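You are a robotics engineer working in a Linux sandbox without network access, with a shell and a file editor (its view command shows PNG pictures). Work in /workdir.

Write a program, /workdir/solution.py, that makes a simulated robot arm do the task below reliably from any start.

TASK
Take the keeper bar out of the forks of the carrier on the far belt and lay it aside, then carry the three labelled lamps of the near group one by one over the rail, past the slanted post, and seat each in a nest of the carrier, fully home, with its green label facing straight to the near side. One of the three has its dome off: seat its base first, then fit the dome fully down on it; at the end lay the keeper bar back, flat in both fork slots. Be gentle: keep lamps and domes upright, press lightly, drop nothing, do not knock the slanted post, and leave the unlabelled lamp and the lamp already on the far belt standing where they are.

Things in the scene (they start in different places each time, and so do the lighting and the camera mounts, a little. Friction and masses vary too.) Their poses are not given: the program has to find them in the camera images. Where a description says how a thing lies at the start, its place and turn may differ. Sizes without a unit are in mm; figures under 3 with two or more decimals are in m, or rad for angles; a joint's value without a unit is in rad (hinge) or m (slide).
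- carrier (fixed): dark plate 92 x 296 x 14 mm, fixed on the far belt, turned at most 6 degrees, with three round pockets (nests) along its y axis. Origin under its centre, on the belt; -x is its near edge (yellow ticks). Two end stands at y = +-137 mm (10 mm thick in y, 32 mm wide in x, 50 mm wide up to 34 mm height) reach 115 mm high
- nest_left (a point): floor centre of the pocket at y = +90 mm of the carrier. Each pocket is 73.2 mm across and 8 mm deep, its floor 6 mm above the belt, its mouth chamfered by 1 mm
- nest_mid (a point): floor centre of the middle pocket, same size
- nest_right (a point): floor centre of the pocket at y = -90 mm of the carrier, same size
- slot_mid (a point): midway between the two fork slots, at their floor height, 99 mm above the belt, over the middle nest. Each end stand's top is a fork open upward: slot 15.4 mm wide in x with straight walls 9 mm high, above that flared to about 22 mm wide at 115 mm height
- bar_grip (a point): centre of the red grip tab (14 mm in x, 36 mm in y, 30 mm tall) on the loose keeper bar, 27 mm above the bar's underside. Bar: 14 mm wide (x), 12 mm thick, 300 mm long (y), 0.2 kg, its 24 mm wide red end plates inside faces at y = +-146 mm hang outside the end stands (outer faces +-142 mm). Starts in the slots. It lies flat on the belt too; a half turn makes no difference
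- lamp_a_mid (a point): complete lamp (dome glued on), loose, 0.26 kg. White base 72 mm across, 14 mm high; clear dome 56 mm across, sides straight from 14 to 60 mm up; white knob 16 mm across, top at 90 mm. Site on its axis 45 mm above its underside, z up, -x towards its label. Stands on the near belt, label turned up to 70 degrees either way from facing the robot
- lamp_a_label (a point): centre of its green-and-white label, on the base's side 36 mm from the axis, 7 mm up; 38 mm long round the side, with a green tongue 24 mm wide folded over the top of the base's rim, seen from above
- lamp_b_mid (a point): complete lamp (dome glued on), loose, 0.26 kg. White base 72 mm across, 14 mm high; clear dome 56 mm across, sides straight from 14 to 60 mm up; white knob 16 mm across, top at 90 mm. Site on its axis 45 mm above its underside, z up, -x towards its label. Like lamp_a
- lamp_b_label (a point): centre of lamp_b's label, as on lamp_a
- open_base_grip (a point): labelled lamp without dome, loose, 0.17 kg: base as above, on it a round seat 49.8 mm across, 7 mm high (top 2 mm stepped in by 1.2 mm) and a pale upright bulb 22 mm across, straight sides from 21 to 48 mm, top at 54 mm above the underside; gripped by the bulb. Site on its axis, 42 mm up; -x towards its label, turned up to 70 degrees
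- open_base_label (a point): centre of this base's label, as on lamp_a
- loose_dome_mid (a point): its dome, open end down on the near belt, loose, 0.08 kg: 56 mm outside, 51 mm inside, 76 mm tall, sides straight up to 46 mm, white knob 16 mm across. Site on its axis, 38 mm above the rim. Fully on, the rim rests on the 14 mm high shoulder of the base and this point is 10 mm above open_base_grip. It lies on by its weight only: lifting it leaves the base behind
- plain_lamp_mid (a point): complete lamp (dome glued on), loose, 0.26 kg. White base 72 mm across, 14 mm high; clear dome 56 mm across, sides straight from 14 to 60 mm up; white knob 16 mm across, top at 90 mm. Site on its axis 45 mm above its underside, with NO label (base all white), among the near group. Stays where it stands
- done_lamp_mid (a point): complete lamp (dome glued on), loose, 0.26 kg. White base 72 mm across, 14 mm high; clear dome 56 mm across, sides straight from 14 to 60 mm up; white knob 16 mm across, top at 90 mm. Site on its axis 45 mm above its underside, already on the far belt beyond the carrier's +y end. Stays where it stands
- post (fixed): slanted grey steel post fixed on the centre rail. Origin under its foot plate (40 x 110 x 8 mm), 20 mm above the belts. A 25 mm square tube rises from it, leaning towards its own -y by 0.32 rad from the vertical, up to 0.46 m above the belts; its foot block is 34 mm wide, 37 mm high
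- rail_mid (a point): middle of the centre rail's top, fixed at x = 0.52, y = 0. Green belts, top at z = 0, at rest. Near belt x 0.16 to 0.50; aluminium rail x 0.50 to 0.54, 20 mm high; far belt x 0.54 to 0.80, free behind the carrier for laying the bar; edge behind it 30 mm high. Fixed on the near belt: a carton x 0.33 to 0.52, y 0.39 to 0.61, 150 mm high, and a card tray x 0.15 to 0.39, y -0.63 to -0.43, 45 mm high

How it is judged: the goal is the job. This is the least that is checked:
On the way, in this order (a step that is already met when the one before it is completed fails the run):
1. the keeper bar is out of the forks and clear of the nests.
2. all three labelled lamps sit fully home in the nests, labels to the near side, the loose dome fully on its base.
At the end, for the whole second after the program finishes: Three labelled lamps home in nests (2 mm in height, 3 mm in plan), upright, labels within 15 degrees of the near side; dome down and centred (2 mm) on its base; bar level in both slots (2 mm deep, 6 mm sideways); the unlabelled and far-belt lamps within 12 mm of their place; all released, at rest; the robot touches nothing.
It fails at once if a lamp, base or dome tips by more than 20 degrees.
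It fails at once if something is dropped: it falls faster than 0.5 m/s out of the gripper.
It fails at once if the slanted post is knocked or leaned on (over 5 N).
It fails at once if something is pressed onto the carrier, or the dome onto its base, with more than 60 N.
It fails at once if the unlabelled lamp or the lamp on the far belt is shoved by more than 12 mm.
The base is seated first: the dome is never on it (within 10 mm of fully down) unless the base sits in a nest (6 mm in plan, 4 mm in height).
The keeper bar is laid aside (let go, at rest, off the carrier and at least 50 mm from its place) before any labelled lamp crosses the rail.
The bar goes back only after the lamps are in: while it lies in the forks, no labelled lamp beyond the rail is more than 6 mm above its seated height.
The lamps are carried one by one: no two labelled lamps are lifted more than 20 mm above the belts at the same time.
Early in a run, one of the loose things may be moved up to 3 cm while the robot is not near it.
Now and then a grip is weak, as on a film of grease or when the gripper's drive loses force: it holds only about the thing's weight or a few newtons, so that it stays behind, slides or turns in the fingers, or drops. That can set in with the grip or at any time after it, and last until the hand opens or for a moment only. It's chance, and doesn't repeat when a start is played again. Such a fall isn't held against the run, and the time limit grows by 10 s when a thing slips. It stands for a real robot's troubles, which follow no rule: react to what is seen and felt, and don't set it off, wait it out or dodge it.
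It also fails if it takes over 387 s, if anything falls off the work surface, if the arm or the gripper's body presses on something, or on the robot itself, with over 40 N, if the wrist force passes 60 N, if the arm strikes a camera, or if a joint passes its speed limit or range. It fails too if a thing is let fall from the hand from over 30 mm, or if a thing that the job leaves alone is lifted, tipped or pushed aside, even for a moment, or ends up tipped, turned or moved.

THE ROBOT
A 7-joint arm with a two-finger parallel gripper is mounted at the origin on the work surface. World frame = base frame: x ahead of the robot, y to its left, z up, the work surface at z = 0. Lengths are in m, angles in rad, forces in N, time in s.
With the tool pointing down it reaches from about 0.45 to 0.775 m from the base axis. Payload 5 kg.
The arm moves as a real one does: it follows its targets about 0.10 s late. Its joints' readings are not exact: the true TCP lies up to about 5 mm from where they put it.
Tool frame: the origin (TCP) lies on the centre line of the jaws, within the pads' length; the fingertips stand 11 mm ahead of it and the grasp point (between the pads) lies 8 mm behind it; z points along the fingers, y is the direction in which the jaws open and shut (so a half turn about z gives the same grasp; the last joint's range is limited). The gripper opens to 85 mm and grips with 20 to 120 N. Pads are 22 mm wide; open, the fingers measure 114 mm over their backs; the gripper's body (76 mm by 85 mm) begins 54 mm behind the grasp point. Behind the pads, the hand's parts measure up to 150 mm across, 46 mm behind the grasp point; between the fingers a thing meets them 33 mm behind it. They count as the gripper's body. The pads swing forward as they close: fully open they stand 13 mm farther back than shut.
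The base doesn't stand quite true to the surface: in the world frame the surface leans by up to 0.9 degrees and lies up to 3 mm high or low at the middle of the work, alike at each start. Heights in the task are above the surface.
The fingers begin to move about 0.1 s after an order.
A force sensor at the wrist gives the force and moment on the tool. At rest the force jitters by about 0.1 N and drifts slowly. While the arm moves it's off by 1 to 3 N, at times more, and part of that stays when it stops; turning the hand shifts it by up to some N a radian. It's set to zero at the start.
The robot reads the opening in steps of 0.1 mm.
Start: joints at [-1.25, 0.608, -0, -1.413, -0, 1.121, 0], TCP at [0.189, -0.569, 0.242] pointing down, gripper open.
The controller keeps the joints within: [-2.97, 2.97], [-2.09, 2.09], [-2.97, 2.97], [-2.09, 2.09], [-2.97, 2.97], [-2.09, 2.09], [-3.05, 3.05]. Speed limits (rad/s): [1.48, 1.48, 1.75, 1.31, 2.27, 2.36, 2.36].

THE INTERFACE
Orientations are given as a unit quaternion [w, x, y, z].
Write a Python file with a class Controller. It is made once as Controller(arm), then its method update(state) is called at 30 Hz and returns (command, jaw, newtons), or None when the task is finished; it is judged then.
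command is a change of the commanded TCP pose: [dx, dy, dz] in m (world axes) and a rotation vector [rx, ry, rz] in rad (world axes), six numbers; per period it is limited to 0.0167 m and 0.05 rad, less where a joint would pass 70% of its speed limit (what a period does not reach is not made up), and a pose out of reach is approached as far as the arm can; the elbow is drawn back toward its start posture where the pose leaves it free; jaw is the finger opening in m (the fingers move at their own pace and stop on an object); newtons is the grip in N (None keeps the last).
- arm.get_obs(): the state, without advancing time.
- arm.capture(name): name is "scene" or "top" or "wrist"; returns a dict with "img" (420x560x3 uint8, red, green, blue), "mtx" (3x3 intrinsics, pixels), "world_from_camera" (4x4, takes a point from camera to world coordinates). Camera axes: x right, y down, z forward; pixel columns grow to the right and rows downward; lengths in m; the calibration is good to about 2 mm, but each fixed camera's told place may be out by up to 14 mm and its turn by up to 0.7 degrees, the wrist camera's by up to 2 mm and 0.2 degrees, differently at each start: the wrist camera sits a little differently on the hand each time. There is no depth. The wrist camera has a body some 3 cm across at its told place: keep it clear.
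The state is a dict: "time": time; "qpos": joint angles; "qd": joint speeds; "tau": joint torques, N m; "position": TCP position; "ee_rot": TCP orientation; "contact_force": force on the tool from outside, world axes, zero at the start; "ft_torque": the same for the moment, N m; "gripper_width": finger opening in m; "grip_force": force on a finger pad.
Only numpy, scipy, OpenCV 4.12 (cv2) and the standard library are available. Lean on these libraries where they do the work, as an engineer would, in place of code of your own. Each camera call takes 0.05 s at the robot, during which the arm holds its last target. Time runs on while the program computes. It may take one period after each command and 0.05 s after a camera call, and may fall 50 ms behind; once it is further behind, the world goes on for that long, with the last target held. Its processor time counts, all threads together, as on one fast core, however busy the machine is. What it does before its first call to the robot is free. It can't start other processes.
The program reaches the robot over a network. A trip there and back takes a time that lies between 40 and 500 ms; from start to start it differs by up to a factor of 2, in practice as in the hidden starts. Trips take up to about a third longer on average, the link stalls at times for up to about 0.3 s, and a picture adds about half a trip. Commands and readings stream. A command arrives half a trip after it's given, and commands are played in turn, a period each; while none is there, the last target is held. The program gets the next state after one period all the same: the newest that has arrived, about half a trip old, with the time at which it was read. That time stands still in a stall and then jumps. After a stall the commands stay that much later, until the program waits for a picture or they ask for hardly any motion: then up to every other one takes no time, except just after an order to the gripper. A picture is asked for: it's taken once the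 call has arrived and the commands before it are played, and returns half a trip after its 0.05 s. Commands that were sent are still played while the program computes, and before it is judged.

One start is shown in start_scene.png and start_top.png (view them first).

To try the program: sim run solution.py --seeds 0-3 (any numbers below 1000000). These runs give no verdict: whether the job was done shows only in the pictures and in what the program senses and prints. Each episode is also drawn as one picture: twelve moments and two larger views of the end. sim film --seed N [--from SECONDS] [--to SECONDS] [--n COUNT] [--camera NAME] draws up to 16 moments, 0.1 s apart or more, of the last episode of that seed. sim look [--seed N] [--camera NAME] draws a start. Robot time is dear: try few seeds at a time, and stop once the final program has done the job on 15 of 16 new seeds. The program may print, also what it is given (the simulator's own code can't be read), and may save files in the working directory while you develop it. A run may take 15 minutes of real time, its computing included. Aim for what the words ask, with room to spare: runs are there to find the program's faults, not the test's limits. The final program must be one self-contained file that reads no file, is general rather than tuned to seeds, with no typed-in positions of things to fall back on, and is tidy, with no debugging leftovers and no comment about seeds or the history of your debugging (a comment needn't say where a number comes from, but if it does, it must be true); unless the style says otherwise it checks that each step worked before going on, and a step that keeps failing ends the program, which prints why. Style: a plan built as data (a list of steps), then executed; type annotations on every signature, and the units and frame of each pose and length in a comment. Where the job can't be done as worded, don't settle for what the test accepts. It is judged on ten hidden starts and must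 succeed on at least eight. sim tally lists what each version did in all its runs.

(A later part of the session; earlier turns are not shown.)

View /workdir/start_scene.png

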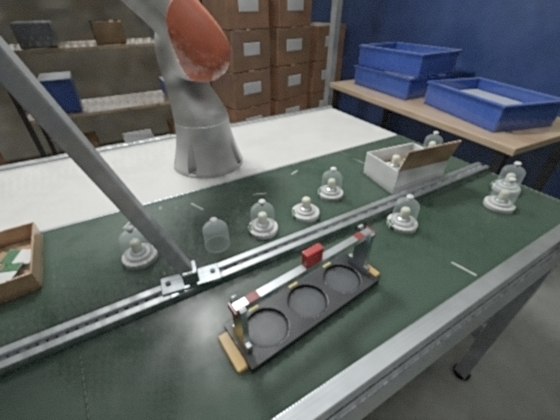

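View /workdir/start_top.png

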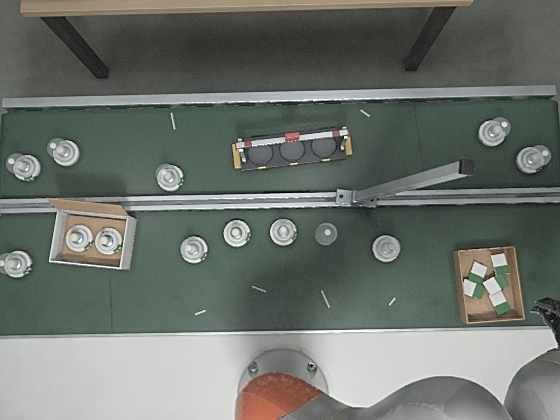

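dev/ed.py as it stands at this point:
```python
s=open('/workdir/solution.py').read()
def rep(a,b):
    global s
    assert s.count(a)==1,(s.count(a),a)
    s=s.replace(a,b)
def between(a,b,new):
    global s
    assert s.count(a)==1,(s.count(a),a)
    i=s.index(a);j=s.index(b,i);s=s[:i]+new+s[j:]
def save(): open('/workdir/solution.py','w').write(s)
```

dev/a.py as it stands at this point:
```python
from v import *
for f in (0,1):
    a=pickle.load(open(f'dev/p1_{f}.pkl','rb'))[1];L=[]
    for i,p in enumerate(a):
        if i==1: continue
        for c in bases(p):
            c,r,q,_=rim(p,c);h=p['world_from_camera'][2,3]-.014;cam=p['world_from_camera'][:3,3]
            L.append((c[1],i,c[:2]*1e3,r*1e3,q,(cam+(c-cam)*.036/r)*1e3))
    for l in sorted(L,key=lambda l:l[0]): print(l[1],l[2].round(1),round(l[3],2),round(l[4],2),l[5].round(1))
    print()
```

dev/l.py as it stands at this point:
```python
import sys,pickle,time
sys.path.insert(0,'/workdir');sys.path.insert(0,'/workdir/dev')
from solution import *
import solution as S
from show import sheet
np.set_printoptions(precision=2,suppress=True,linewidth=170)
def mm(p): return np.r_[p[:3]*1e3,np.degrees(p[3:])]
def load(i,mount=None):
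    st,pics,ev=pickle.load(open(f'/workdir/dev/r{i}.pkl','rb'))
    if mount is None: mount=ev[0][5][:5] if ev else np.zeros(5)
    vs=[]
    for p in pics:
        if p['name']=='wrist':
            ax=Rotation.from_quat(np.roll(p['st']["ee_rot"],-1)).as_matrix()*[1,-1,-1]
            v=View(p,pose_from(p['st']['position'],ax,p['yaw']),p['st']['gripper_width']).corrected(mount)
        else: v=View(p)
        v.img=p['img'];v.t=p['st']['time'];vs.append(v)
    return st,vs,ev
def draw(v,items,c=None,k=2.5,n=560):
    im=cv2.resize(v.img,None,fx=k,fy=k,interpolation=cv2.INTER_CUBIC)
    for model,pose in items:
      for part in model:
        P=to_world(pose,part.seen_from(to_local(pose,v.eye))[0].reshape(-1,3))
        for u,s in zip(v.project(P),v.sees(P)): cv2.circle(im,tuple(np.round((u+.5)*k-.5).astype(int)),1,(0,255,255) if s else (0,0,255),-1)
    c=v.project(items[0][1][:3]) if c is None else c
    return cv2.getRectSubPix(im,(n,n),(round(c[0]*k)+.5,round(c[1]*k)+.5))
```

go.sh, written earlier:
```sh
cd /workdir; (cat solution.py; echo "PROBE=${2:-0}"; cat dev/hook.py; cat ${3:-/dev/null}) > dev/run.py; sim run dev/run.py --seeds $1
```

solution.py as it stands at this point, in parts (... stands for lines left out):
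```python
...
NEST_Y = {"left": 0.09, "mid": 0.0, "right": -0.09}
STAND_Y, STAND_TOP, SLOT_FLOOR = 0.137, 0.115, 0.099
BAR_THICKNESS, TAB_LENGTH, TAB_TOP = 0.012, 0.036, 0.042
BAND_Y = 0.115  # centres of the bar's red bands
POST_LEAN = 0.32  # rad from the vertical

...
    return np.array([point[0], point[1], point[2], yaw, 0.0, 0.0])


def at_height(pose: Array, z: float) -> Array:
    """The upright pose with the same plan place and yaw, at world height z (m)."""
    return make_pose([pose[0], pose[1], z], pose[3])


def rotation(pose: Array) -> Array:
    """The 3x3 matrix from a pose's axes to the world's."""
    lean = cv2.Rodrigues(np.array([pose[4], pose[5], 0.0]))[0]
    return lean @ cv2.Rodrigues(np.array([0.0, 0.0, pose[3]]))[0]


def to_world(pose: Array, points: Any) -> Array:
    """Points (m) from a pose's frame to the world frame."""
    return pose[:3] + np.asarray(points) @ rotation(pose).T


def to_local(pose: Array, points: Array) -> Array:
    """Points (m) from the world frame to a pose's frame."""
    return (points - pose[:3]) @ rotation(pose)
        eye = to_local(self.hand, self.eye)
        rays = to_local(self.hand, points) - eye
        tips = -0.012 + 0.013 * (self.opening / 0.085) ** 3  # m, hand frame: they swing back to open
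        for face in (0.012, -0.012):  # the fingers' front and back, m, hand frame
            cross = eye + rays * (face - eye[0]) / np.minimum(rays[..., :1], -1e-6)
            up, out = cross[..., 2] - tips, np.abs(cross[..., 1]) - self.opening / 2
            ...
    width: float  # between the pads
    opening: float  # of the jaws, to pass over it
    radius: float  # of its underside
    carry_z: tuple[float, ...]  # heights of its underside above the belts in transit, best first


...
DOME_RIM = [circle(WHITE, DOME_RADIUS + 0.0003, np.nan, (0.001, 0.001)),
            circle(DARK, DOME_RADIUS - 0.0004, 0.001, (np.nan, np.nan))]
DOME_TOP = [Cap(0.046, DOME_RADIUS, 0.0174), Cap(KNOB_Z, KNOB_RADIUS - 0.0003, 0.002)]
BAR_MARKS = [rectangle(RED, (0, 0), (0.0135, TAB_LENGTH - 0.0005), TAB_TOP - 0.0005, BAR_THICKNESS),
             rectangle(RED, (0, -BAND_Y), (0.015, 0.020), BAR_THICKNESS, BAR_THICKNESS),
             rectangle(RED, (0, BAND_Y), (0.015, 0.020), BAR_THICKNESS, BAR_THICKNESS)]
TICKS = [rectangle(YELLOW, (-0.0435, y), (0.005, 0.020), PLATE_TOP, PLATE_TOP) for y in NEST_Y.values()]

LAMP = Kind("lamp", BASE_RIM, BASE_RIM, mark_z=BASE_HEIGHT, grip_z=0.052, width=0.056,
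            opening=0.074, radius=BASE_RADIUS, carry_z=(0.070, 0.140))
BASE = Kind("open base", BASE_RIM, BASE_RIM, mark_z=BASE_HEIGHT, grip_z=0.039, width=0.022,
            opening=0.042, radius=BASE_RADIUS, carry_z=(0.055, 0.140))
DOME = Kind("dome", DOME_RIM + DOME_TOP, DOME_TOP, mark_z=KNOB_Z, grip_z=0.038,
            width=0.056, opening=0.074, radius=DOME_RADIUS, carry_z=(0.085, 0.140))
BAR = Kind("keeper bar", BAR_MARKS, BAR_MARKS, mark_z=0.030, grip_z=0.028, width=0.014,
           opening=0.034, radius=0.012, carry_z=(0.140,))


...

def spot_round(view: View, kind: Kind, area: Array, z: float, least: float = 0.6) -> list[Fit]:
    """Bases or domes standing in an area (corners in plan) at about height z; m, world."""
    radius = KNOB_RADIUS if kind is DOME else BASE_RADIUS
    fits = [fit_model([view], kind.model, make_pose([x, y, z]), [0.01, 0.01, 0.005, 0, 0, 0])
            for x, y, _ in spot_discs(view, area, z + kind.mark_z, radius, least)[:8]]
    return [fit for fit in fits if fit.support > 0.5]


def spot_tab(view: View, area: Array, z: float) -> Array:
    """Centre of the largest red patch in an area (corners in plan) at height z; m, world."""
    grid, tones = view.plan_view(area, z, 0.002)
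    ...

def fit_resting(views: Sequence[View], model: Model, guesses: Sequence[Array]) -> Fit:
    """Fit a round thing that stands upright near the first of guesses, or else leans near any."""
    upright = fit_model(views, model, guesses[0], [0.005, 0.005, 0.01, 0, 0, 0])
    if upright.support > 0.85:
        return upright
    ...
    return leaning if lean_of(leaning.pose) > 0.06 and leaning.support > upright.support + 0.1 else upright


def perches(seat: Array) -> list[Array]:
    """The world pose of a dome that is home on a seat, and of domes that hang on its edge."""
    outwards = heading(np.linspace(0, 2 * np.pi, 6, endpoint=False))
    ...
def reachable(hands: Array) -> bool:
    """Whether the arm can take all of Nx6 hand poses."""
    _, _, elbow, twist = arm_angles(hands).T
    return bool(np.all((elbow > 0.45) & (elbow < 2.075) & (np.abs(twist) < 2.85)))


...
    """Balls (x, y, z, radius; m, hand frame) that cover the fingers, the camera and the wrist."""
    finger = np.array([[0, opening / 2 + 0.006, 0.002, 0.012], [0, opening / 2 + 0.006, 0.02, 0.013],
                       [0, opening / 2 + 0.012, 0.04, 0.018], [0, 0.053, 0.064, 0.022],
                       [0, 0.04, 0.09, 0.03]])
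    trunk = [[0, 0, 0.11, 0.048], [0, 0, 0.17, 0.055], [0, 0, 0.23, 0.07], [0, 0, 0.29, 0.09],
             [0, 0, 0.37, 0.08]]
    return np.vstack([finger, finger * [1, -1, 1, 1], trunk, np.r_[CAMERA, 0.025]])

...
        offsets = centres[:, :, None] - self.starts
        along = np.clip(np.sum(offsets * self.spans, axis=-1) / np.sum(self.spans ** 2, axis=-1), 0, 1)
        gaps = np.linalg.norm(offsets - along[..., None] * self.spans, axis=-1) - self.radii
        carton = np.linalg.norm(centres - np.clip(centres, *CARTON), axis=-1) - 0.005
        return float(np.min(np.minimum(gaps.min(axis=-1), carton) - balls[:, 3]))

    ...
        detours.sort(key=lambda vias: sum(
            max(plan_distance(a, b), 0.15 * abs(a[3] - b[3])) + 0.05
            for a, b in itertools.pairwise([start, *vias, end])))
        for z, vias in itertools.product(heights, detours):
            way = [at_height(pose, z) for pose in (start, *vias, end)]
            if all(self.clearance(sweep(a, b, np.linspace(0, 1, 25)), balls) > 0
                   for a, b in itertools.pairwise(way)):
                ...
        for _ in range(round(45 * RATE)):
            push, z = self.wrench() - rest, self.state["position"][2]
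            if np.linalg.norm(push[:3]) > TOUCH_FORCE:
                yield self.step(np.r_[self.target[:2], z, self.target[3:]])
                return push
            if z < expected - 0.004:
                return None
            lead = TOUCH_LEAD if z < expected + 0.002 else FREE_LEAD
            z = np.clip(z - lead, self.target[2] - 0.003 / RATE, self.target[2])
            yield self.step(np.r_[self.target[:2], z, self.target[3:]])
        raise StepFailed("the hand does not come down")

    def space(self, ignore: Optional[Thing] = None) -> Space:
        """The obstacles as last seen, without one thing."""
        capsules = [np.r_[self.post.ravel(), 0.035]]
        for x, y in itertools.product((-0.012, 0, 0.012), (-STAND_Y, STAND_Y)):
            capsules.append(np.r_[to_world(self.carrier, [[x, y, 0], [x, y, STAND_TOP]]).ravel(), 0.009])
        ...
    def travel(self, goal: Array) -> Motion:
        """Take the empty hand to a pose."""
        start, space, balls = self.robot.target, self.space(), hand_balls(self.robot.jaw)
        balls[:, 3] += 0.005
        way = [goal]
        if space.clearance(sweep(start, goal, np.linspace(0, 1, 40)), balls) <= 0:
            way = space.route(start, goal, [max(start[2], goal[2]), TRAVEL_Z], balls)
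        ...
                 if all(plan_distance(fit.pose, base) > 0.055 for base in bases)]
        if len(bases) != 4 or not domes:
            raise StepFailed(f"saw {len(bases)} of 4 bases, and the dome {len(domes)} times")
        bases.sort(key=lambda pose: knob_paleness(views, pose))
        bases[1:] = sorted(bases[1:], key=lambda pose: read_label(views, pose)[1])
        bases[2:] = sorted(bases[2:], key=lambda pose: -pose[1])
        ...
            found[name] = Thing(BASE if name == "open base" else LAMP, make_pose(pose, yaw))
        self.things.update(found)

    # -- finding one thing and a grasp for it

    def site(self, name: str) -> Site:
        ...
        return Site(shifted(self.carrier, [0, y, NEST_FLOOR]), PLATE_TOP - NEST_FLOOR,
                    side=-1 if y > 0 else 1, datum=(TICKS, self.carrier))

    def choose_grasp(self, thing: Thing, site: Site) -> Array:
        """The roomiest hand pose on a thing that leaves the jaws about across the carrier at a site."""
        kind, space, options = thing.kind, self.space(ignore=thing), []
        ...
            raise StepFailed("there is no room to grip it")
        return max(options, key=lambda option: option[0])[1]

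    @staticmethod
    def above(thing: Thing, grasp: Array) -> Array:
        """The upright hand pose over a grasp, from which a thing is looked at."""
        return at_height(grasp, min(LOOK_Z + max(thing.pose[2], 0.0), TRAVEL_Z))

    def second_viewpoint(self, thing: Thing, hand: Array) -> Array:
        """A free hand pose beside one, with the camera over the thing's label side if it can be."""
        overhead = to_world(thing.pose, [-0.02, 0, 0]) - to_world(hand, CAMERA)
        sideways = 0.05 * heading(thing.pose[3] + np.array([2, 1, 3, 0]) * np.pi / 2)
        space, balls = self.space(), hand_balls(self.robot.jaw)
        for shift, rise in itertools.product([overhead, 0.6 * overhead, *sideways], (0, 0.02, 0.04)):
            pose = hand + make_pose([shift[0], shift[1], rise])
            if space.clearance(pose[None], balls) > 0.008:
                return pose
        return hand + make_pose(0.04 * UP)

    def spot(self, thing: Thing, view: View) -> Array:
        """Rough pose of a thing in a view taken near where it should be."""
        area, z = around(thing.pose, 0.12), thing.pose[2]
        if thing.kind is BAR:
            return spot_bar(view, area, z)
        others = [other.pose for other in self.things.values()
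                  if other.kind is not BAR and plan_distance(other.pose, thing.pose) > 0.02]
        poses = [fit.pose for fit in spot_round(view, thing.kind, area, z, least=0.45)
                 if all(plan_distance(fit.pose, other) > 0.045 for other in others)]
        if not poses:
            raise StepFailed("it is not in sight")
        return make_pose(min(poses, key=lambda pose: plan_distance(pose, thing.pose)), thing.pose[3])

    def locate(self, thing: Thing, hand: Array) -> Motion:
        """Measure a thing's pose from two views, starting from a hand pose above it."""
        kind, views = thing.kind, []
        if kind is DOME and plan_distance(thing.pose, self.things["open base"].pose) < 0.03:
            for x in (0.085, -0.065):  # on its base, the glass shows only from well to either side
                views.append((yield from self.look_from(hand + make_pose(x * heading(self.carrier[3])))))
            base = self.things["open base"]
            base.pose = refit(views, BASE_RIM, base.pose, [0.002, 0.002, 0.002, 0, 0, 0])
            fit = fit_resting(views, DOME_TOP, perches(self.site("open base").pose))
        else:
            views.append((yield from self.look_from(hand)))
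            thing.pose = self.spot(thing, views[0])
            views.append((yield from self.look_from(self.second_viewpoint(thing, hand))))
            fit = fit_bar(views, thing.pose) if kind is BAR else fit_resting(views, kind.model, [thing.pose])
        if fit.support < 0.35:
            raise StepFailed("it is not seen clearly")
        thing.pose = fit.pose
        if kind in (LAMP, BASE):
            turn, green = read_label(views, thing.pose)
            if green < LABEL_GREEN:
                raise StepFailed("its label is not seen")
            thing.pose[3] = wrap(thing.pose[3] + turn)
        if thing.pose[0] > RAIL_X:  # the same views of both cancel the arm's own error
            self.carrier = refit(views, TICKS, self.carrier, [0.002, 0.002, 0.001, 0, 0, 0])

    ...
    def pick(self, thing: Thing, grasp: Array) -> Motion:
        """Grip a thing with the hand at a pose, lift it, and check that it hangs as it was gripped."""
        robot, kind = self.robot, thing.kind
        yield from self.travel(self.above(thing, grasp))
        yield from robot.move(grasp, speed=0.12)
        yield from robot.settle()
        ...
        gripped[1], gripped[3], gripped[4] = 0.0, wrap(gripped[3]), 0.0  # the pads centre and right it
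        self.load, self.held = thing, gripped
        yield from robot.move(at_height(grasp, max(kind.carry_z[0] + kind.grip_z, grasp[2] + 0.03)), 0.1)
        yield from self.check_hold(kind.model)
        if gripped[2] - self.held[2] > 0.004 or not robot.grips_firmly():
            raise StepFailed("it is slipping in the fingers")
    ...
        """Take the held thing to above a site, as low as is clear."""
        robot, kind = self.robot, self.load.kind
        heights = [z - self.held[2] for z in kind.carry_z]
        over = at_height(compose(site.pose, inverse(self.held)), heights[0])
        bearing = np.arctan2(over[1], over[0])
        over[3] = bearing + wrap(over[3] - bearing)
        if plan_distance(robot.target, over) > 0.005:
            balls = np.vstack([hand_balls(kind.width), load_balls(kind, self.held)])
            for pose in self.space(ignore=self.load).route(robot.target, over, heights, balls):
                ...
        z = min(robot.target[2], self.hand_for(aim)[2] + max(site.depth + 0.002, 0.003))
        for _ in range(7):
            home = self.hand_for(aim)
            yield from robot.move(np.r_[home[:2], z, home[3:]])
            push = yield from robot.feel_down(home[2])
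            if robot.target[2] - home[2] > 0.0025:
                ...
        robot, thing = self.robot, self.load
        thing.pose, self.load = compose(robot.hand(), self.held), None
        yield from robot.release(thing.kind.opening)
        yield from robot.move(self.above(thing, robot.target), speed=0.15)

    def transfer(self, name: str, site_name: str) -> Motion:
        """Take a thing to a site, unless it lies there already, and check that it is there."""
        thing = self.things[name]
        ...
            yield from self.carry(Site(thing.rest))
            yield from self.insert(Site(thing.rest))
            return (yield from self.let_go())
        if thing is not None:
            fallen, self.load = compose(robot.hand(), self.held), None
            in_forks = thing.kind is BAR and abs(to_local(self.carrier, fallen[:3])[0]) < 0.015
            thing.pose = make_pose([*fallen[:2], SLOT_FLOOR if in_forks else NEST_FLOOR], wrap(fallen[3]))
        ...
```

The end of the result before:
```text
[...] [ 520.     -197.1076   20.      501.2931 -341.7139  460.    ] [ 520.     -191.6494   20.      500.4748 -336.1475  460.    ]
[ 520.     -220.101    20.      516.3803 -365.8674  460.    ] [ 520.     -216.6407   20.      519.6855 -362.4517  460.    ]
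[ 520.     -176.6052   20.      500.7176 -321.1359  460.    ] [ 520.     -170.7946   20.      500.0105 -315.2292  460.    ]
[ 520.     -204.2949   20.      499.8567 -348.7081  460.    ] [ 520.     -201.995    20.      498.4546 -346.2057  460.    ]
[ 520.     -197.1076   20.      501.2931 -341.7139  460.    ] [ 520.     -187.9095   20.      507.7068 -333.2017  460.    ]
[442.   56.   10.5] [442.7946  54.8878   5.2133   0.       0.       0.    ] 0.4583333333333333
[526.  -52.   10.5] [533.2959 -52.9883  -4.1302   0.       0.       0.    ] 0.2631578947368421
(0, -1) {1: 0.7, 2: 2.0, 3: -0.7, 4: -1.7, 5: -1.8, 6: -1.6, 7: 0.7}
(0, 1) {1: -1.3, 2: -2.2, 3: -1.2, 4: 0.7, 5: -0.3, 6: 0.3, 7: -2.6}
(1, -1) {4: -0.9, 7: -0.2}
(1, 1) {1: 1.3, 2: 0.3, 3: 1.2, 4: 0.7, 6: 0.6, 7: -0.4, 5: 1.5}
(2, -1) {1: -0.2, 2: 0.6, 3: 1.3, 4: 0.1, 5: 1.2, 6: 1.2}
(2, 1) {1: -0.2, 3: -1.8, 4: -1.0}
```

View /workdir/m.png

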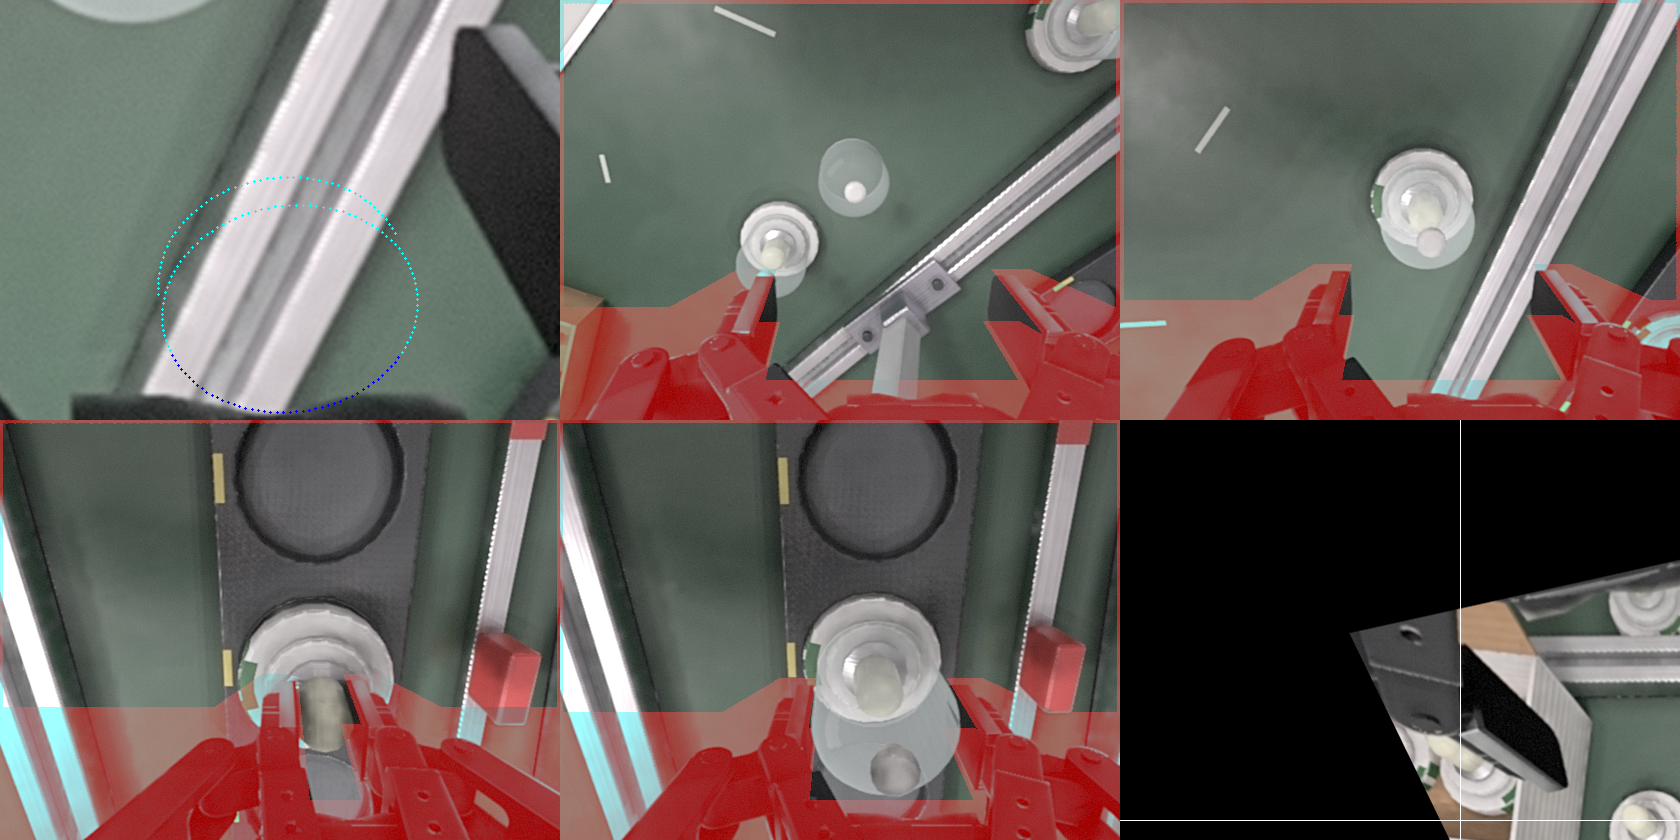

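```bash
cd /workdir/dev; python3 - <<'E'
from ed import *
rep("for face in (0.012, -0.012):  # the fingers' front and back, m, hand frame","for face in (0.012, 0.0, -0.012):  # planes through the fingers, m, hand frame")
rep("BAND_Y = 0.115 ","BAND_Y = 0.1145 ");rep("TAB_LENGTH - 0.0005), TAB_TOP - 0.0005","TAB_LENGTH - 0.001), TAB_TOP - 0.0015")
between("def at_height(","def rotation(",'''def at_height(pose: Array, z: float) -> Array:
    """A pose moved straight up or down to world height z (m)."""
    return np.r_[pose[:2], z, pose[3:]]


def upright(pose: Array) -> Array:
    """A pose without its lean."""
    return make_pose(pose, pose[3])


def facing_out(hand: Array) -> Array:
    """The same hand pose with its yaw within pi of its bearing from the base, as joint 7 needs."""
    bearing = np.arctan2(hand[1], hand[0])
    return np.r_[hand[:3], bearing + wrap(hand[3] - bearing), hand[4:]]


''')
between("    upright = fit_model(views, model, guesses[0]","def perches",'''    level = fit_model(views, model, guesses[0], [0.005, 0.005, 0.01, 0, 0, 0])
    if level.support > 0.85:
        return level
    leaning = max((fit_model(views, model, guess, [0.005, 0.005, 0.01, 0, 0.2, 0.2]) for guess in guesses),
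                  key=lambda fit: fit.support)
    return leaning if lean_of(leaning.pose) > 0.06 and leaning.support > level.support + 0.1 else level


''')
between("    radius = KNOB_RADIUS if kind is DOME","def spot_tab",'''    radius, found = KNOB_RADIUS if kind is DOME else BASE_RADIUS, []
    for centre in spot_discs(view, area, z + kind.mark_z, radius, least)[:6]:
        nearer = heading(np.arctan2(*(view.eye - centre)[1::-1]))  # pale glass draws a disc away
        fits = [fit_model([view], kind.model, make_pose(centre + shift * nearer - kind.mark_z * UP),
                          [0.01, 0.01, 0.005, 0, 0, 0]) for shift in radius * np.array([0, 0.2, 0.4])]
        found.append(max(fits, key=lambda fit: fit.support))
    return [fit for fit in found if fit.support > 0.5]


''')
rep('''    trunk = [[0, 0, 0.11, 0.048], [0, 0, 0.17, 0.055], [0, 0, 0.23, 0.07], [0, 0, 0.29, 0.09],
             [0, 0, 0.37, 0.08]]''','''    trunk = [[0, 0, 0.09, 0.038], [0, 0, 0.13, 0.04], [0, 0, 0.18, 0.05], [0, 0, 0.23, 0.065],
             [0, 0, WRIST_TO_TCP, 0.085], [0, 0, 0.37, 0.075]]''')
rep("[0, 0.04, 0.09, 0.03]])","[0, 0.04, 0.085, 0.025], [0, 0.008, 0.12, 0.038]])")
rep("*CARTON), axis=-1) - 0.005","*CARTON), axis=-1) - 0.002")
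rep("self.post.ravel(), 0.035","self.post.ravel(), 0.032")
rep('''            way = [at_height(pose, z) for pose in (start, *vias, end)]''','''            way = [at_height(pose, z) for pose in (start, *(compose(via, tilt) for via in vias), end)]''')
rep("        for z, vias in itertools.product(heights","        tilt = compose(inverse(upright(end)), end)\n        for z, vias in itertools.product(heights")
rep("(elbow < 2.075)","(elbow < 2.07)")
rep("yield self.step(np.r_[self.target[:2], z, self.target[3:]])\n                return push","yield self.step(at_height(self.target, z))\n                return push")
rep("yield self.step(np.r_[self.target[:2], z, self.target[3:]])","yield self.step(at_height(self.target, z))")
rep("np.r_[home[:2], z, home[3:]]","at_height(home, z)")
rep("z < expected - 0.004","z < expected - 0.005")
between("        bases.sort(key=lambda pose: knob_pal","    # -- finding one thing",'''        glass = np.array([dome_evidence(views, pose) for pose in bases])
        yaws, green = np.array([read_label(views, pose) for pose in bases]).T
        bare, plain = glass.argmin(), green.argmin()
        if np.sort(glass)[1] < glass[bare] + 0.2:
            raise StepFailed("cannot tell which lamp has no dome")
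        if bare == plain or np.sort(green)[1] < max(1.7 * green[plain], LABEL_GREEN):
            raise StepFailed("cannot tell which lamp has no label")
        right, left = sorted({0, 1, 2, 3} - {bare, plain}, key=lambda index: bases[index][1])
        for name, kind, index in (("open base", BASE, bare), ("plain lamp", LAMP, plain),
                                  ("left lamp", LAMP, left), ("right lamp", LAMP, right)):
            self.things[name] = Thing(kind, make_pose(bases[index], yaws[index]))
        self.things["dome"] = Thing(DOME, max(domes, key=lambda fit: fit.support).pose)

''')
between("    def choose_grasp(","    def second_viewpoint",'''    @staticmethod
    def above(pose: Array, grasp: Array) -> Array:
        """The hand pose, up a thing's axis from a grasp on it, from which it is looked at."""
        z = min(LOOK_Z + max(pose[2], 0.0), TRAVEL_Z)
        return grasp + make_pose(rotation(pose)[:, 2] * (z - grasp[2]))

    def roomiest_grasp(self, thing: Thing, pose: Array, side: int, play: float,
                       tilts: Sequence[float]) -> Optional[Array]:
        """The best hand pose on a thing if it were at a pose, or None if there is no room.

        The jaws are within play (rad) of its x axis, and the hand is tilted about them by one of
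        tilts (rad). Other things being equal, the camera is on the given side (+-1, along its y).
        """
        space, balls, options = self.space(ignore=thing), hand_balls(thing.kind.opening), []
        for sign, twist, tilt in itertools.product((1, -1), np.unique(np.linspace(-play, play, 9)), tilts):
            level = compose(pose, make_pose(thing.kind.grip_z * UP, sign * np.pi / 2 + twist))
            grasp = facing_out(compose(level, np.r_[np.zeros(5), tilt]))
            gap = space.clearance(sweep(grasp, self.above(pose, grasp), np.linspace(0, 1, 5)), balls)
            if gap > 0.001:
                merit = min(gap, 0.012) - 0.006 * abs(twist) - 0.04 * abs(tilt) + 0.002 * sign * side
                options.append((merit, grasp))
        return max(options, key=lambda option: option[0])[1] if options else None

    def direct_grasp(self, thing: Thing, pose: Array, site: Site) -> Optional[Array]:
        """A hand pose on a thing at a pose with which it can go straight to a site, if there is one."""
        return self.roomiest_grasp(thing, pose, site.side, thing.kind.play, [0.0])

    def choose_grasp(self, thing: Thing, site: Site) -> Array:
        """A hand pose on a thing: one that suits a site, or else any that there is room for."""
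        grasp = self.direct_grasp(thing, thing.pose, site)
        if grasp is None and thing.kind is not BAR:
            grasp = self.roomiest_grasp(thing, thing.pose, site.side, 1.4, np.linspace(-0.2, 0.2, 5))
        if grasp is None:
            raise StepFailed("there is no room to grip it")
        return grasp

    def free_spot(self, thing: Thing, site: Site) -> Array:
        """The nearest pose on the near belt to move a cramped thing to, for a direct grasp there."""
        grip = compose(inverse(thing.pose), self.choose_grasp(thing, site))
        space, balls = self.space(ignore=thing), hand_balls(thing.kind.opening)
        spots = [make_pose(radius * heading(bearing) + thing.rest[2] * UP, yaw)
                 for radius in (0.435, 0.46, 0.485) for bearing in np.linspace(-0.8, 0.7, 31)
                 for yaw in (thing.pose[3], 0.0)]
        for spot in sorted(spots, key=lambda spot: plan_distance(spot, thing.pose)):
            room = min(plan_distance(spot, other.pose) for other in self.things.values() if other is not thing)
            if (spot[0] < NEAR_BELT[1, 0] - 0.045 and room > 0.085 and plan_distance(spot, thing.pose) > 0.015
                    and space.clearance(facing_out(compose(spot, grip))[None], balls) > 0.004
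                    and self.direct_grasp(thing, spot, site) is not None):
                return spot
        raise StepFailed("there is no free spot to grip it from")

''')
rep("    carry_z: tuple[float, ...]  #","    play: float  # rad that the jaws may be turned from its x axis and still pass the carrier's stands\n    carry_z: tuple[float, ...]  #")
rep("radius=BASE_RADIUS, carry_z=(0.070","radius=BASE_RADIUS, play=0.5, carry_z=(0.070")
rep("radius=BASE_RADIUS, carry_z=(0.055","radius=BASE_RADIUS, play=1.2, carry_z=(0.055")
rep("radius=DOME_RADIUS, carry_z","radius=DOME_RADIUS, play=1.4, carry_z")
rep("radius=0.012, carry_z","radius=0.012, play=0.0, carry_z")
rep("        balls[:, 3] += 0.005\n","        balls[:, 2] -= 0.008\n")
rep("        balls[:, 2] -= 0.008\n","        balls[balls[:, 2] < 0.03, 3] += 0.008  # extra room for the fingertips\n")
between("    def spot(self","    def locate(",'''    def spot(self, thing: Thing, view: View, within: float) -> Optional[Array]:
        """Rough pose of a thing in a view, if it is within a distance (m) of where it should be."""
        area, z = around(thing.pose, within), thing.pose[2]
        if thing.kind is BAR:
            return spot_bar(view, area, z)
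        others = [other.pose for other in self.things.values() if other is not thing and other.kind is not BAR]
        poses = [fit.pose for fit in spot_round(view, thing.kind, area, z, least=0.4)
                 if all(plan_distance(fit.pose, other) > 0.045 for other in others)]
        if not poses:
            return None
        return make_pose(min(poses, key=lambda pose: plan_distance(pose, thing.pose)), thing.pose[3])

    def look_twice(self, thing: Thing, hand: Array) -> Motion:
        """Spot a thing from a hand pose, or else from higher up, and return two views of it."""
        for rise, within in ((0.0, 0.08), (0.08, 0.2)):
            first = yield from self.look_from(hand + make_pose(rise * UP))
            pose = self.spot(thing, first, within)
            if pose is not None:
                thing.pose = pose
                return [first, (yield from self.look_from(self.second_viewpoint(thing, hand)))]
        raise StepFailed("it is not in sight")

''')
between("            views.append((yield from self.look_from(hand)))","            fit = fit_bar","            views = yield from self.look_twice(thing, hand)\n")
between("        yield from self.travel(self.above(thing, grasp))","        yield from self.check_hold(kind.model)",'''        yield from self.travel(self.above(thing.pose, grasp))
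        yield from robot.move(grasp, speed=0.12)
        yield from robot.settle()
        yield from robot.grip(kind.width)
        gripped = compose(inverse(grasp), thing.pose)
        gripped[3] = -np.copysign(np.pi / 2, grasp[3]) if kind is DOME else wrap(gripped[3])
        self.load, self.held = thing, gripped
        lifted = at_height(upright(compose(grasp, gripped)), max(kind.carry_z[0], thing.pose[2] + 0.03))
        yield from robot.move(self.hand_for(lifted), speed=0.1)
''')
between("        over = at_height(compose(site.pose","        if plan_distance(robot.target, over)",'''        over = facing_out(at_height(self.hand_for(site.pose), heights[0]))
''')
rep("if plan_distance(robot.target, over) > 0.005:","if plan_distance(robot.target, over) > 0.005 or abs(robot.target[3] - over[3]) > 0.1:")
rep("self.above(thing, robot.target)","self.above(thing.pose, robot.target)")
between("    def transfer(","        if thing is not None:\n            fallen",'''    def put_down(self) -> Motion:
        """Set the held thing down at its resting place on a belt."""
        site = Site(self.load.rest)
        yield from self.carry(site)
        yield from self.insert(site)
        yield from self.let_go()

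    def transfer(self, name: str, site_name: str) -> Motion:
        """Take a thing to a site, unless it lies there already, and check that it is there."""
        thing = self.things[name]
        self.robot.jaw = thing.kind.opening
        yield from self.locate(thing, self.above(thing.pose, self.choose_grasp(thing, self.site(site_name))))
        site = self.site(site_name)
        if site.holds(thing):
            return
        if thing.rest is None:
            thing.rest = upright(thing.pose)
        if self.direct_grasp(thing, thing.pose, site) is None:
            thing.rest = self.free_spot(thing, site)
            yield from self.pick(thing, self.choose_grasp(thing, site))
            yield from self.put_down()
            yield from self.locate(thing, self.robot.target)
            if self.direct_grasp(thing, thing.pose, site) is None:
                raise StepFailed("there is still no room for a grip that suits the carrier")
        yield from self.pick(thing, self.choose_grasp(thing, site))
        yield from self.carry(site)
        if lean_of(self.held) > 0.09:
            raise StepFailed("it hangs askew in the fingers")
        yield from self.insert(site)
        yield from self.let_go()
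        yield from self.locate(thing, self.robot.target)
        if not self.site(site_name).holds(thing):
            raise StepFailed("it does not lie as it should")

    def recover(self) -> Motion:
        """After a failure, put down what is still held and leave the hand open and clear."""
        robot, thing = self.robot, self.load
        if thing is not None and robot.state["gripper_width"] >= robot.least_width:
            z = max(thing.kind.carry_z[0] - self.held[2], robot.target[2])
            yield from robot.move(at_height(robot.target, z), speed=0.1)
            yield from self.put_down()
            return
''')
save()
E
cd ..; cat > dev/f.py <<'E'
from l import *
C=make_pose([.65,0,0]);caps=[np.r_[to_world(C,[[x,y,0],[x,y,STAND_TOP-.005]]).ravel(),.005] for x in (-.011,0,.011) for y in (-.137,.137)]
for tw in (0,.25,.5,.6,.7,.9): print(tw,Space(caps).clearance(make_pose([.65,.09,.058],-np.pi/2+tw)[None],hand_balls(.074)))
E
python3 dev/f.py; bash dev/go.sh 4-7 > dev/out.txt; grep -v " hold \|aim shift" dev/out.txt
```

```text
0 0.01744005294504631
0.25 0.01744005294504631
0.5 0.016257839746220436
0.6 0.011827952180887058
0.7 0.007375885323990004
0.9 -0.0017185360357884379
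seed 4: ran (226.82 s, 3.32 s of it while the program computed)
  peaks (forces smoothed over 0.04 s; joint_speed as a share of its limit): {'wrist_N': 12.88, 'joint_speed': 0.51}
  printed:
           [14.7 #5] carrier [669.2   16.23  -2.36  -4.33  -0.36   0.  ] [ 0.41  0.13 -0.65  1.24 -1.15] post [ 520.   -187.38   20.    507.18 -332.63  460.  ] 2
     15.5 s  survey the far belt: done
           [18.0 #7] loc keeper bar [670.06  15.06  95.79  -4.32  -0.68   0.  ] in carrier [ 0.81 -0.81 97.78  0.01 -0.32 -0.02]
           [37.5 #10] touch -2.25 [-0.88  0.25  5.91 -0.28  0.27 -0.  ]
           [41.5 #12] loc keeper bar [758.08   8.83  -2.67  -4.27   0.01   0.  ] in carrier [88.7   1.1  -0.29  0.07  0.36  0.03]
     42.3 s  lay the keeper bar aside: done
     56.2 s  survey the near belt: done
           [60.7 #19] loc open base [420.94 180.42  -2.52  64.     0.     0.  ]
     66.0 s  seat the open base: failed, it slipped out of the fingers
           [70.4 #21] loc open base [423.27 184.81  -2.63  63.99   0.     0.  ]
     76.0 s  seat the open base: failed, it slipped out of the fingers
           [80.3 #23] loc open base [423.7  185.49  -2.63  63.99   0.     0.  ]
           [106.0 #26] touch -0.56 [-0.24  0.31  4.9   0.05  0.18 -0.01]
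           [110.2 #28] loc open base [668.93  14.99   2.88  -4.33   0.     0.  ] in carrier [-0.29 -0.01  5.31 -0.    0.36  0.03]
    111.1 s  seat the open base: done
           [115.5 #30] loc dome [ 398.2  -141.07   -1.13    0.      0.      0.  ]
           [142.3 #33] touch -0.39 [-0.67 -0.42  5.45 -0.05  0.27  0.01]
           [148.6 #35] loc dome [669.52  15.1   16.29  -4.33  -0.36   0.  ] in carrier [ 0.32  0.28 19.53  0.    0.   -0.  ]
    149.4 s  fit the dome: done
           [156.5 #37] loc lamp [391.16 308.32  -3.8  -50.     0.     0.  ]
           [175.1 #40] touch 5.53 [-1.14  1.76  4.42  0.28  0.28 -0.02]
           [184.0 #41] touch -0.38 [-0.42 -2.78  4.64 -0.51  0.13  0.01]
           [189.3 #43] loc lamp [675.8  106.26   1.26  -4.34   0.     0.  ] in carrier [ 0.24 90.46  5.16 -0.01  0.36  0.03]
    190.0 s  seat the left lamp: done
           [196.3 #45] loc lamp [434.97  67.06  -2.19  20.     0.     0.  ]
           [220.0 #48] touch -0.26 [-0.68  0.09  4.59  0.01  0.06  0.  ]
           [223.7 #50] loc lamp [661.91 -74.88   3.05  -4.34   0.     0.  ] in carrier [ -0.34 -90.05   5.41  -0.     0.36   0.03]
    224.4 s  seat the right lamp: done
    224.4 s  lay the keeper bar back: failed, there is no room to grip it
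    224.9 s  lay the keeper bar back: failed, there is no room to grip it
    224.9 s  lay the keeper bar back: failed, there is no room to grip it
    224.9 s  lay the keeper bar back: failed, there is no room to grip it
    224.9 s  lay the keeper bar back: failed, there is no room to grip it
    Stopping: could not lay the keeper bar back in 5 tries, for the reasons above.
    log r11
seed 5: ran (166.22 s, 3.05 s of it while the program computed)
  peaks (forces smoothed over 0.04 s; joint_speed as a share of its limit): {'wrist_N': 10.83, 'joint_speed': 0.55}
  printed:
           [14.7 #5] carrier [657.96  19.58  -1.72  -2.08  -0.36   0.  ] [ 0.46  0.12 -0.41  1.39 -0.1 ] post [ 520.   -171.18   20.    499.53 -315.54  460.  ] 2
     15.2 s  survey the far belt: done
           [17.4 #7] loc keeper bar [659.02  20.15  98.61  -2.     0.08   0.  ] in carrier [ 0.13 -0.4  99.92  0.08  0.44  0.02]
           [31.3 #10] touch -0.18 [-0.63 -0.2   5.32  0.28  0.19 -0.  ]
           [34.8 #12] loc keeper bar [759.22  16.57  -2.39  -2.03  -0.09   0.  ] in carrier [100.     0.92  -0.67   0.05   0.27   0.01]
     35.2 s  lay the keeper bar aside: done
     48.4 s  survey the near belt: done
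           [53.7 #19] loc open base [436.81 -96.28   0.25  72.     0.     0.  ]
           [73.5 #22] touch -0.37 [-0.68 -0.12  5.05 -0.03  0.22  0.  ]
           [77.0 #24] loc open base [659.12  19.16   3.75  -2.08   0.     0.  ] in carrier [ 0.18 -0.19  5.41 -0.01  0.36  0.01]
     77.5 s  seat the open base: done
           [82.1 #26] loc dome [ 374.42 -290.78    0.66    0.      0.      0.  ]
           [103.7 #29] touch -0.37 [-0.56 -0.97  4.81 -0.13  0.09  0.01]
           [109.2 #31] loc dome [659.27  19.34  16.94  -2.08  -0.36   0.  ] in carrier [ 0.55 -0.22 19.5   0.   -0.    0.  ]
    109.7 s  fit the dome: done
           [114.8 #33] loc lamp [329.5  348.93  -3.1  -56.     0.     0.  ]
           [134.4 #36] touch -0.14 [-0.61 -0.59  5.05 -0.04  0.07  0.  ]
           [137.5 #38] loc lamp [661.87 109.96   2.53  -2.08   0.     0.  ] in carrier [ 0.2  90.29  5.75 -0.01  0.36  0.01]
    138.0 s  seat the left lamp: done
           [142.0 #40] loc lamp [445.31 123.61  -2.06 -68.     0.     0.  ]
           [160.4 #43] touch 0.19 [-0.23 -0.46  4.5  -0.09  0.18  0.01]
           [163.7 #45] loc lamp [655.3  -70.43   3.99  -2.08   0.     0.  ] in carrier [ -0.29 -90.     5.2   -0.     0.36   0.01]
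    164.1 s  seat the right lamp: done
    164.1 s  lay the keeper bar back: failed, there is no room to grip it
    164.6 s  lay the keeper bar back: failed, there is no room to grip it
    164.6 s  lay the keeper bar back: failed, there is no room to grip it
    164.6 s  lay the keeper bar back: failed, there is no room to grip it
    164.6 s  lay the keeper bar back: failed, there is no room to grip it
    Stopping: could not lay the keeper bar back in 5 tries, for the reasons above.
    log r8
seed 6: ran (214.51 s, 2.68 s of it while the program computed)
  peaks (forces smoothed over 0.04 s; joint_speed as a share of its limit): {'wrist_N': 12.96, 'joint_speed': 0.51}
  printed:
           [13.4 #5] carrier [644.49  -9.45   1.21  -0.99  -0.25   0.  ] [ 0.7   0.37 -1.28  2.19 -0.55] post [ 520.   -213.03   20.    519.03 -358.83  460.  ] 2
     14.0 s  survey the far belt: done
           [16.4 #7] loc keeper bar [646.2   -9.78  99.08  -0.99  -0.82   0.  ] in carrier [ 1.    0.34 97.35 -0.   -0.57 -0.01]
           [33.6 #10] touch -2.82 [-0.56  0.56  5.1  -0.22  0.19 -0.02]
           [37.1 #12] loc keeper bar [756.12 -12.37   0.1   -0.98  -0.35   0.  ] in carrier [110.61   0.94  -0.94   0.    -0.1   -0.  ]
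     37.7 s  lay the keeper bar aside: done
     50.6 s  survey the near belt: done
           [60.2 #19] loc open base [369.1  343.92  -0.87  62.     0.     0.  ]
           [83.2 #22] touch -0.49 [-0.9   0.09  5.61 -0.01  0.25 -0.  ]
           [86.5 #24] loc open base [644.85  -9.27   6.8   -0.99   0.     0.  ] in carrier [ 0.16 -0.13  6.23  0.    0.25  0.  ]
     87.1 s  seat the open base: done
           [95.3 #26] loc dome [ 328.3  -350.24    4.02    0.      0.      0.  ]
           [118.3 #29] touch -0.84 [-0.91 -0.79  4.76 -0.09  0.26  0.02]
           [123.9 #31] loc dome [645.78 -10.87  20.07  -0.99  -0.25   0.  ] in carrier [ 0.74  0.13 19.87  0.   -0.   -0.  ]
    124.4 s  fit the dome: done
           [130.6 #33] loc lamp [408.6  182.65  -0.72   2.     0.     0.  ]
           [150.8 #36] touch -0.82 [-1.05  0.13  4.77 -0.04  0.2  -0.  ]
           [154.2 #38] loc lamp [645.06  81.11   4.81  -0.99   0.     0.  ] in carrier [-0.35 90.25  4.83 -0.    0.25  0.  ]
    154.7 s  seat the left lamp: done
           [160.7 #40] loc lamp [452.14 -18.17   1.66  -4.     0.     0.  ]
           [179.7 #43] touch 0.04 [-1.22  0.14  5.5   0.03  0.3  -0.01]
           [183.2 #45] loc lamp [ 643.2  -100.89    6.91   -0.99    0.      0.  ] in carrier [ -0.26 -89.98   5.49   0.     0.25   0.  ]
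    183.7 s  seat the right lamp: done
           [189.5 #47] loc keeper bar [756.24 -12.42  -0.5   -1.02  -0.49   0.  ] in carrier [111.29   1.08  -0.65  -0.03  -0.24  -0.  ]
           [209.3 #50] touch 0.63 [-0.58  0.22  4.77 -0.18  0.2  -0.01]
           [212.3 #52] loc keeper bar [645.73 -11.28  98.91  -1.02  -0.83   0.  ] in carrier [ 0.63 -0.84 98.08 -0.03 -0.58 -0.01]
    212.8 s  lay the keeper bar back: done
    log r10
seed 7: ran (191.23 s, 4.3 s of it while the program computed)
  peaks (forces smoothed over 0.04 s; joint_speed as a share of its limit): {'wrist_N': 13.33, 'joint_speed': 0.53}
  printed:
           [13.3 #5] carrier [657.55  25.99  -0.08  -2.64  -0.19   0.  ] [ 0.43  0.13 -0.55  1.34 -0.76] post [ 520.   -200.56   20.    498.93 -344.84  460.  ] 2
     13.8 s  survey the far belt: done
           [16.0 #7] loc keeper bar [658.    26.47  98.27  -2.68  -0.62   0.  ] in carrier [ 0.61  1.49 97.58 -0.04 -0.43 -0.02]
     20.9 s  lay the keeper bar aside: failed, it is slipping in the fingers
           [31.4 #10] touch -2.05 [-0.91  0.38  4.58 -0.14  0.25  0.  ]
           [34.8 #12] loc keeper bar [757.74  21.43  -0.53  -2.47   0.01   0.  ] in carrier [99.87  2.27 -0.64  0.17  0.2   0.01]
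     35.3 s  lay the keeper bar aside: done
     47.8 s  survey the near belt: done
           [53.2 #19] loc open base [ 431.28 -133.29    1.75   54.      0.      0.  ]
           [73.3 #22] touch -0.82 [-1.33  0.23  4.59  0.01  0.25 -0.  ]
           [76.7 #24] loc open base [657.06  24.43   4.93  -4.64   0.     0.  ] in carrier [-0.13  0.09  5.02 -2.    0.19  0.01]
     77.2 s  seat the open base: done
           [81.5 #26] loc dome [ 407.58 -260.46    2.42    0.      0.      0.  ]
           [94.8 #29] touch -0.21 [-0.67  0.6   4.5   0.06  0.05 -0.  ]
           [98.2 #31] loc dome [ 392.91 -240.3     2.21    0.      0.      0.  ]
           [118.5 #34] touch -0.2 [-0.81 -0.04  4.46 -0.05  0.17  0.  ]
           [124.1 #36] loc dome [657.4   24.4   18.38  -2.64  -0.19   0.  ] in carrier [ 0.19  0.27 19.72  0.    0.   -0.  ]
    124.5 s  fit the dome: done
           [129.5 #38] loc lamp [294.86 320.06  -1.09 -58.     0.     0.  ]
           [155.0 #41] touch -0.6 [-0.32 -1.04  4.84 -0.12  0.26  0.02]
           [158.3 #43] loc lamp [662.58 116.21   2.89  -2.64   0.     0.  ] in carrier [ 0.32 90.03  4.33 -0.    0.19  0.01]
    158.7 s  seat the left lamp: done
           [165.9 #45] loc lamp [428.12 110.38  -0.88  68.     0.     0.  ]
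           [185.4 #48] touch -0.49 [-1.    0.32  5.64  0.02  0.18 -0.01]
           [188.6 #50] loc lamp [652.71 -65.33   5.03  -4.64   0.     0.  ] in carrier [ -0.21 -89.75   4.71  -2.     0.19   0.01]
    189.0 s  seat the right lamp: done
    189.0 s  lay the keeper bar back: failed, there is no room to grip it
    189.6 s  lay the keeper bar back: failed, there is no room to grip it
    189.6 s  lay the keeper bar back: failed, there is no room to grip it
    189.6 s  lay the keeper bar back: failed, there is no room to grip it
    189.6 s  lay the keeper bar back: failed, there is no room to grip it
    Stopping: could not lay the keeper bar back in 5 tries, for the reasons above.
    log r9
seed 4 drawn, picture: /workdir/pics/film_16_4.png
seed 5 drawn, picture: /workdir/pics/film_16_5.png
seed 6 drawn, picture: /workdir/pics/film_16_6.png
seed 7 drawn, picture: /workdir/pics/film_16_7.png
4 run
```

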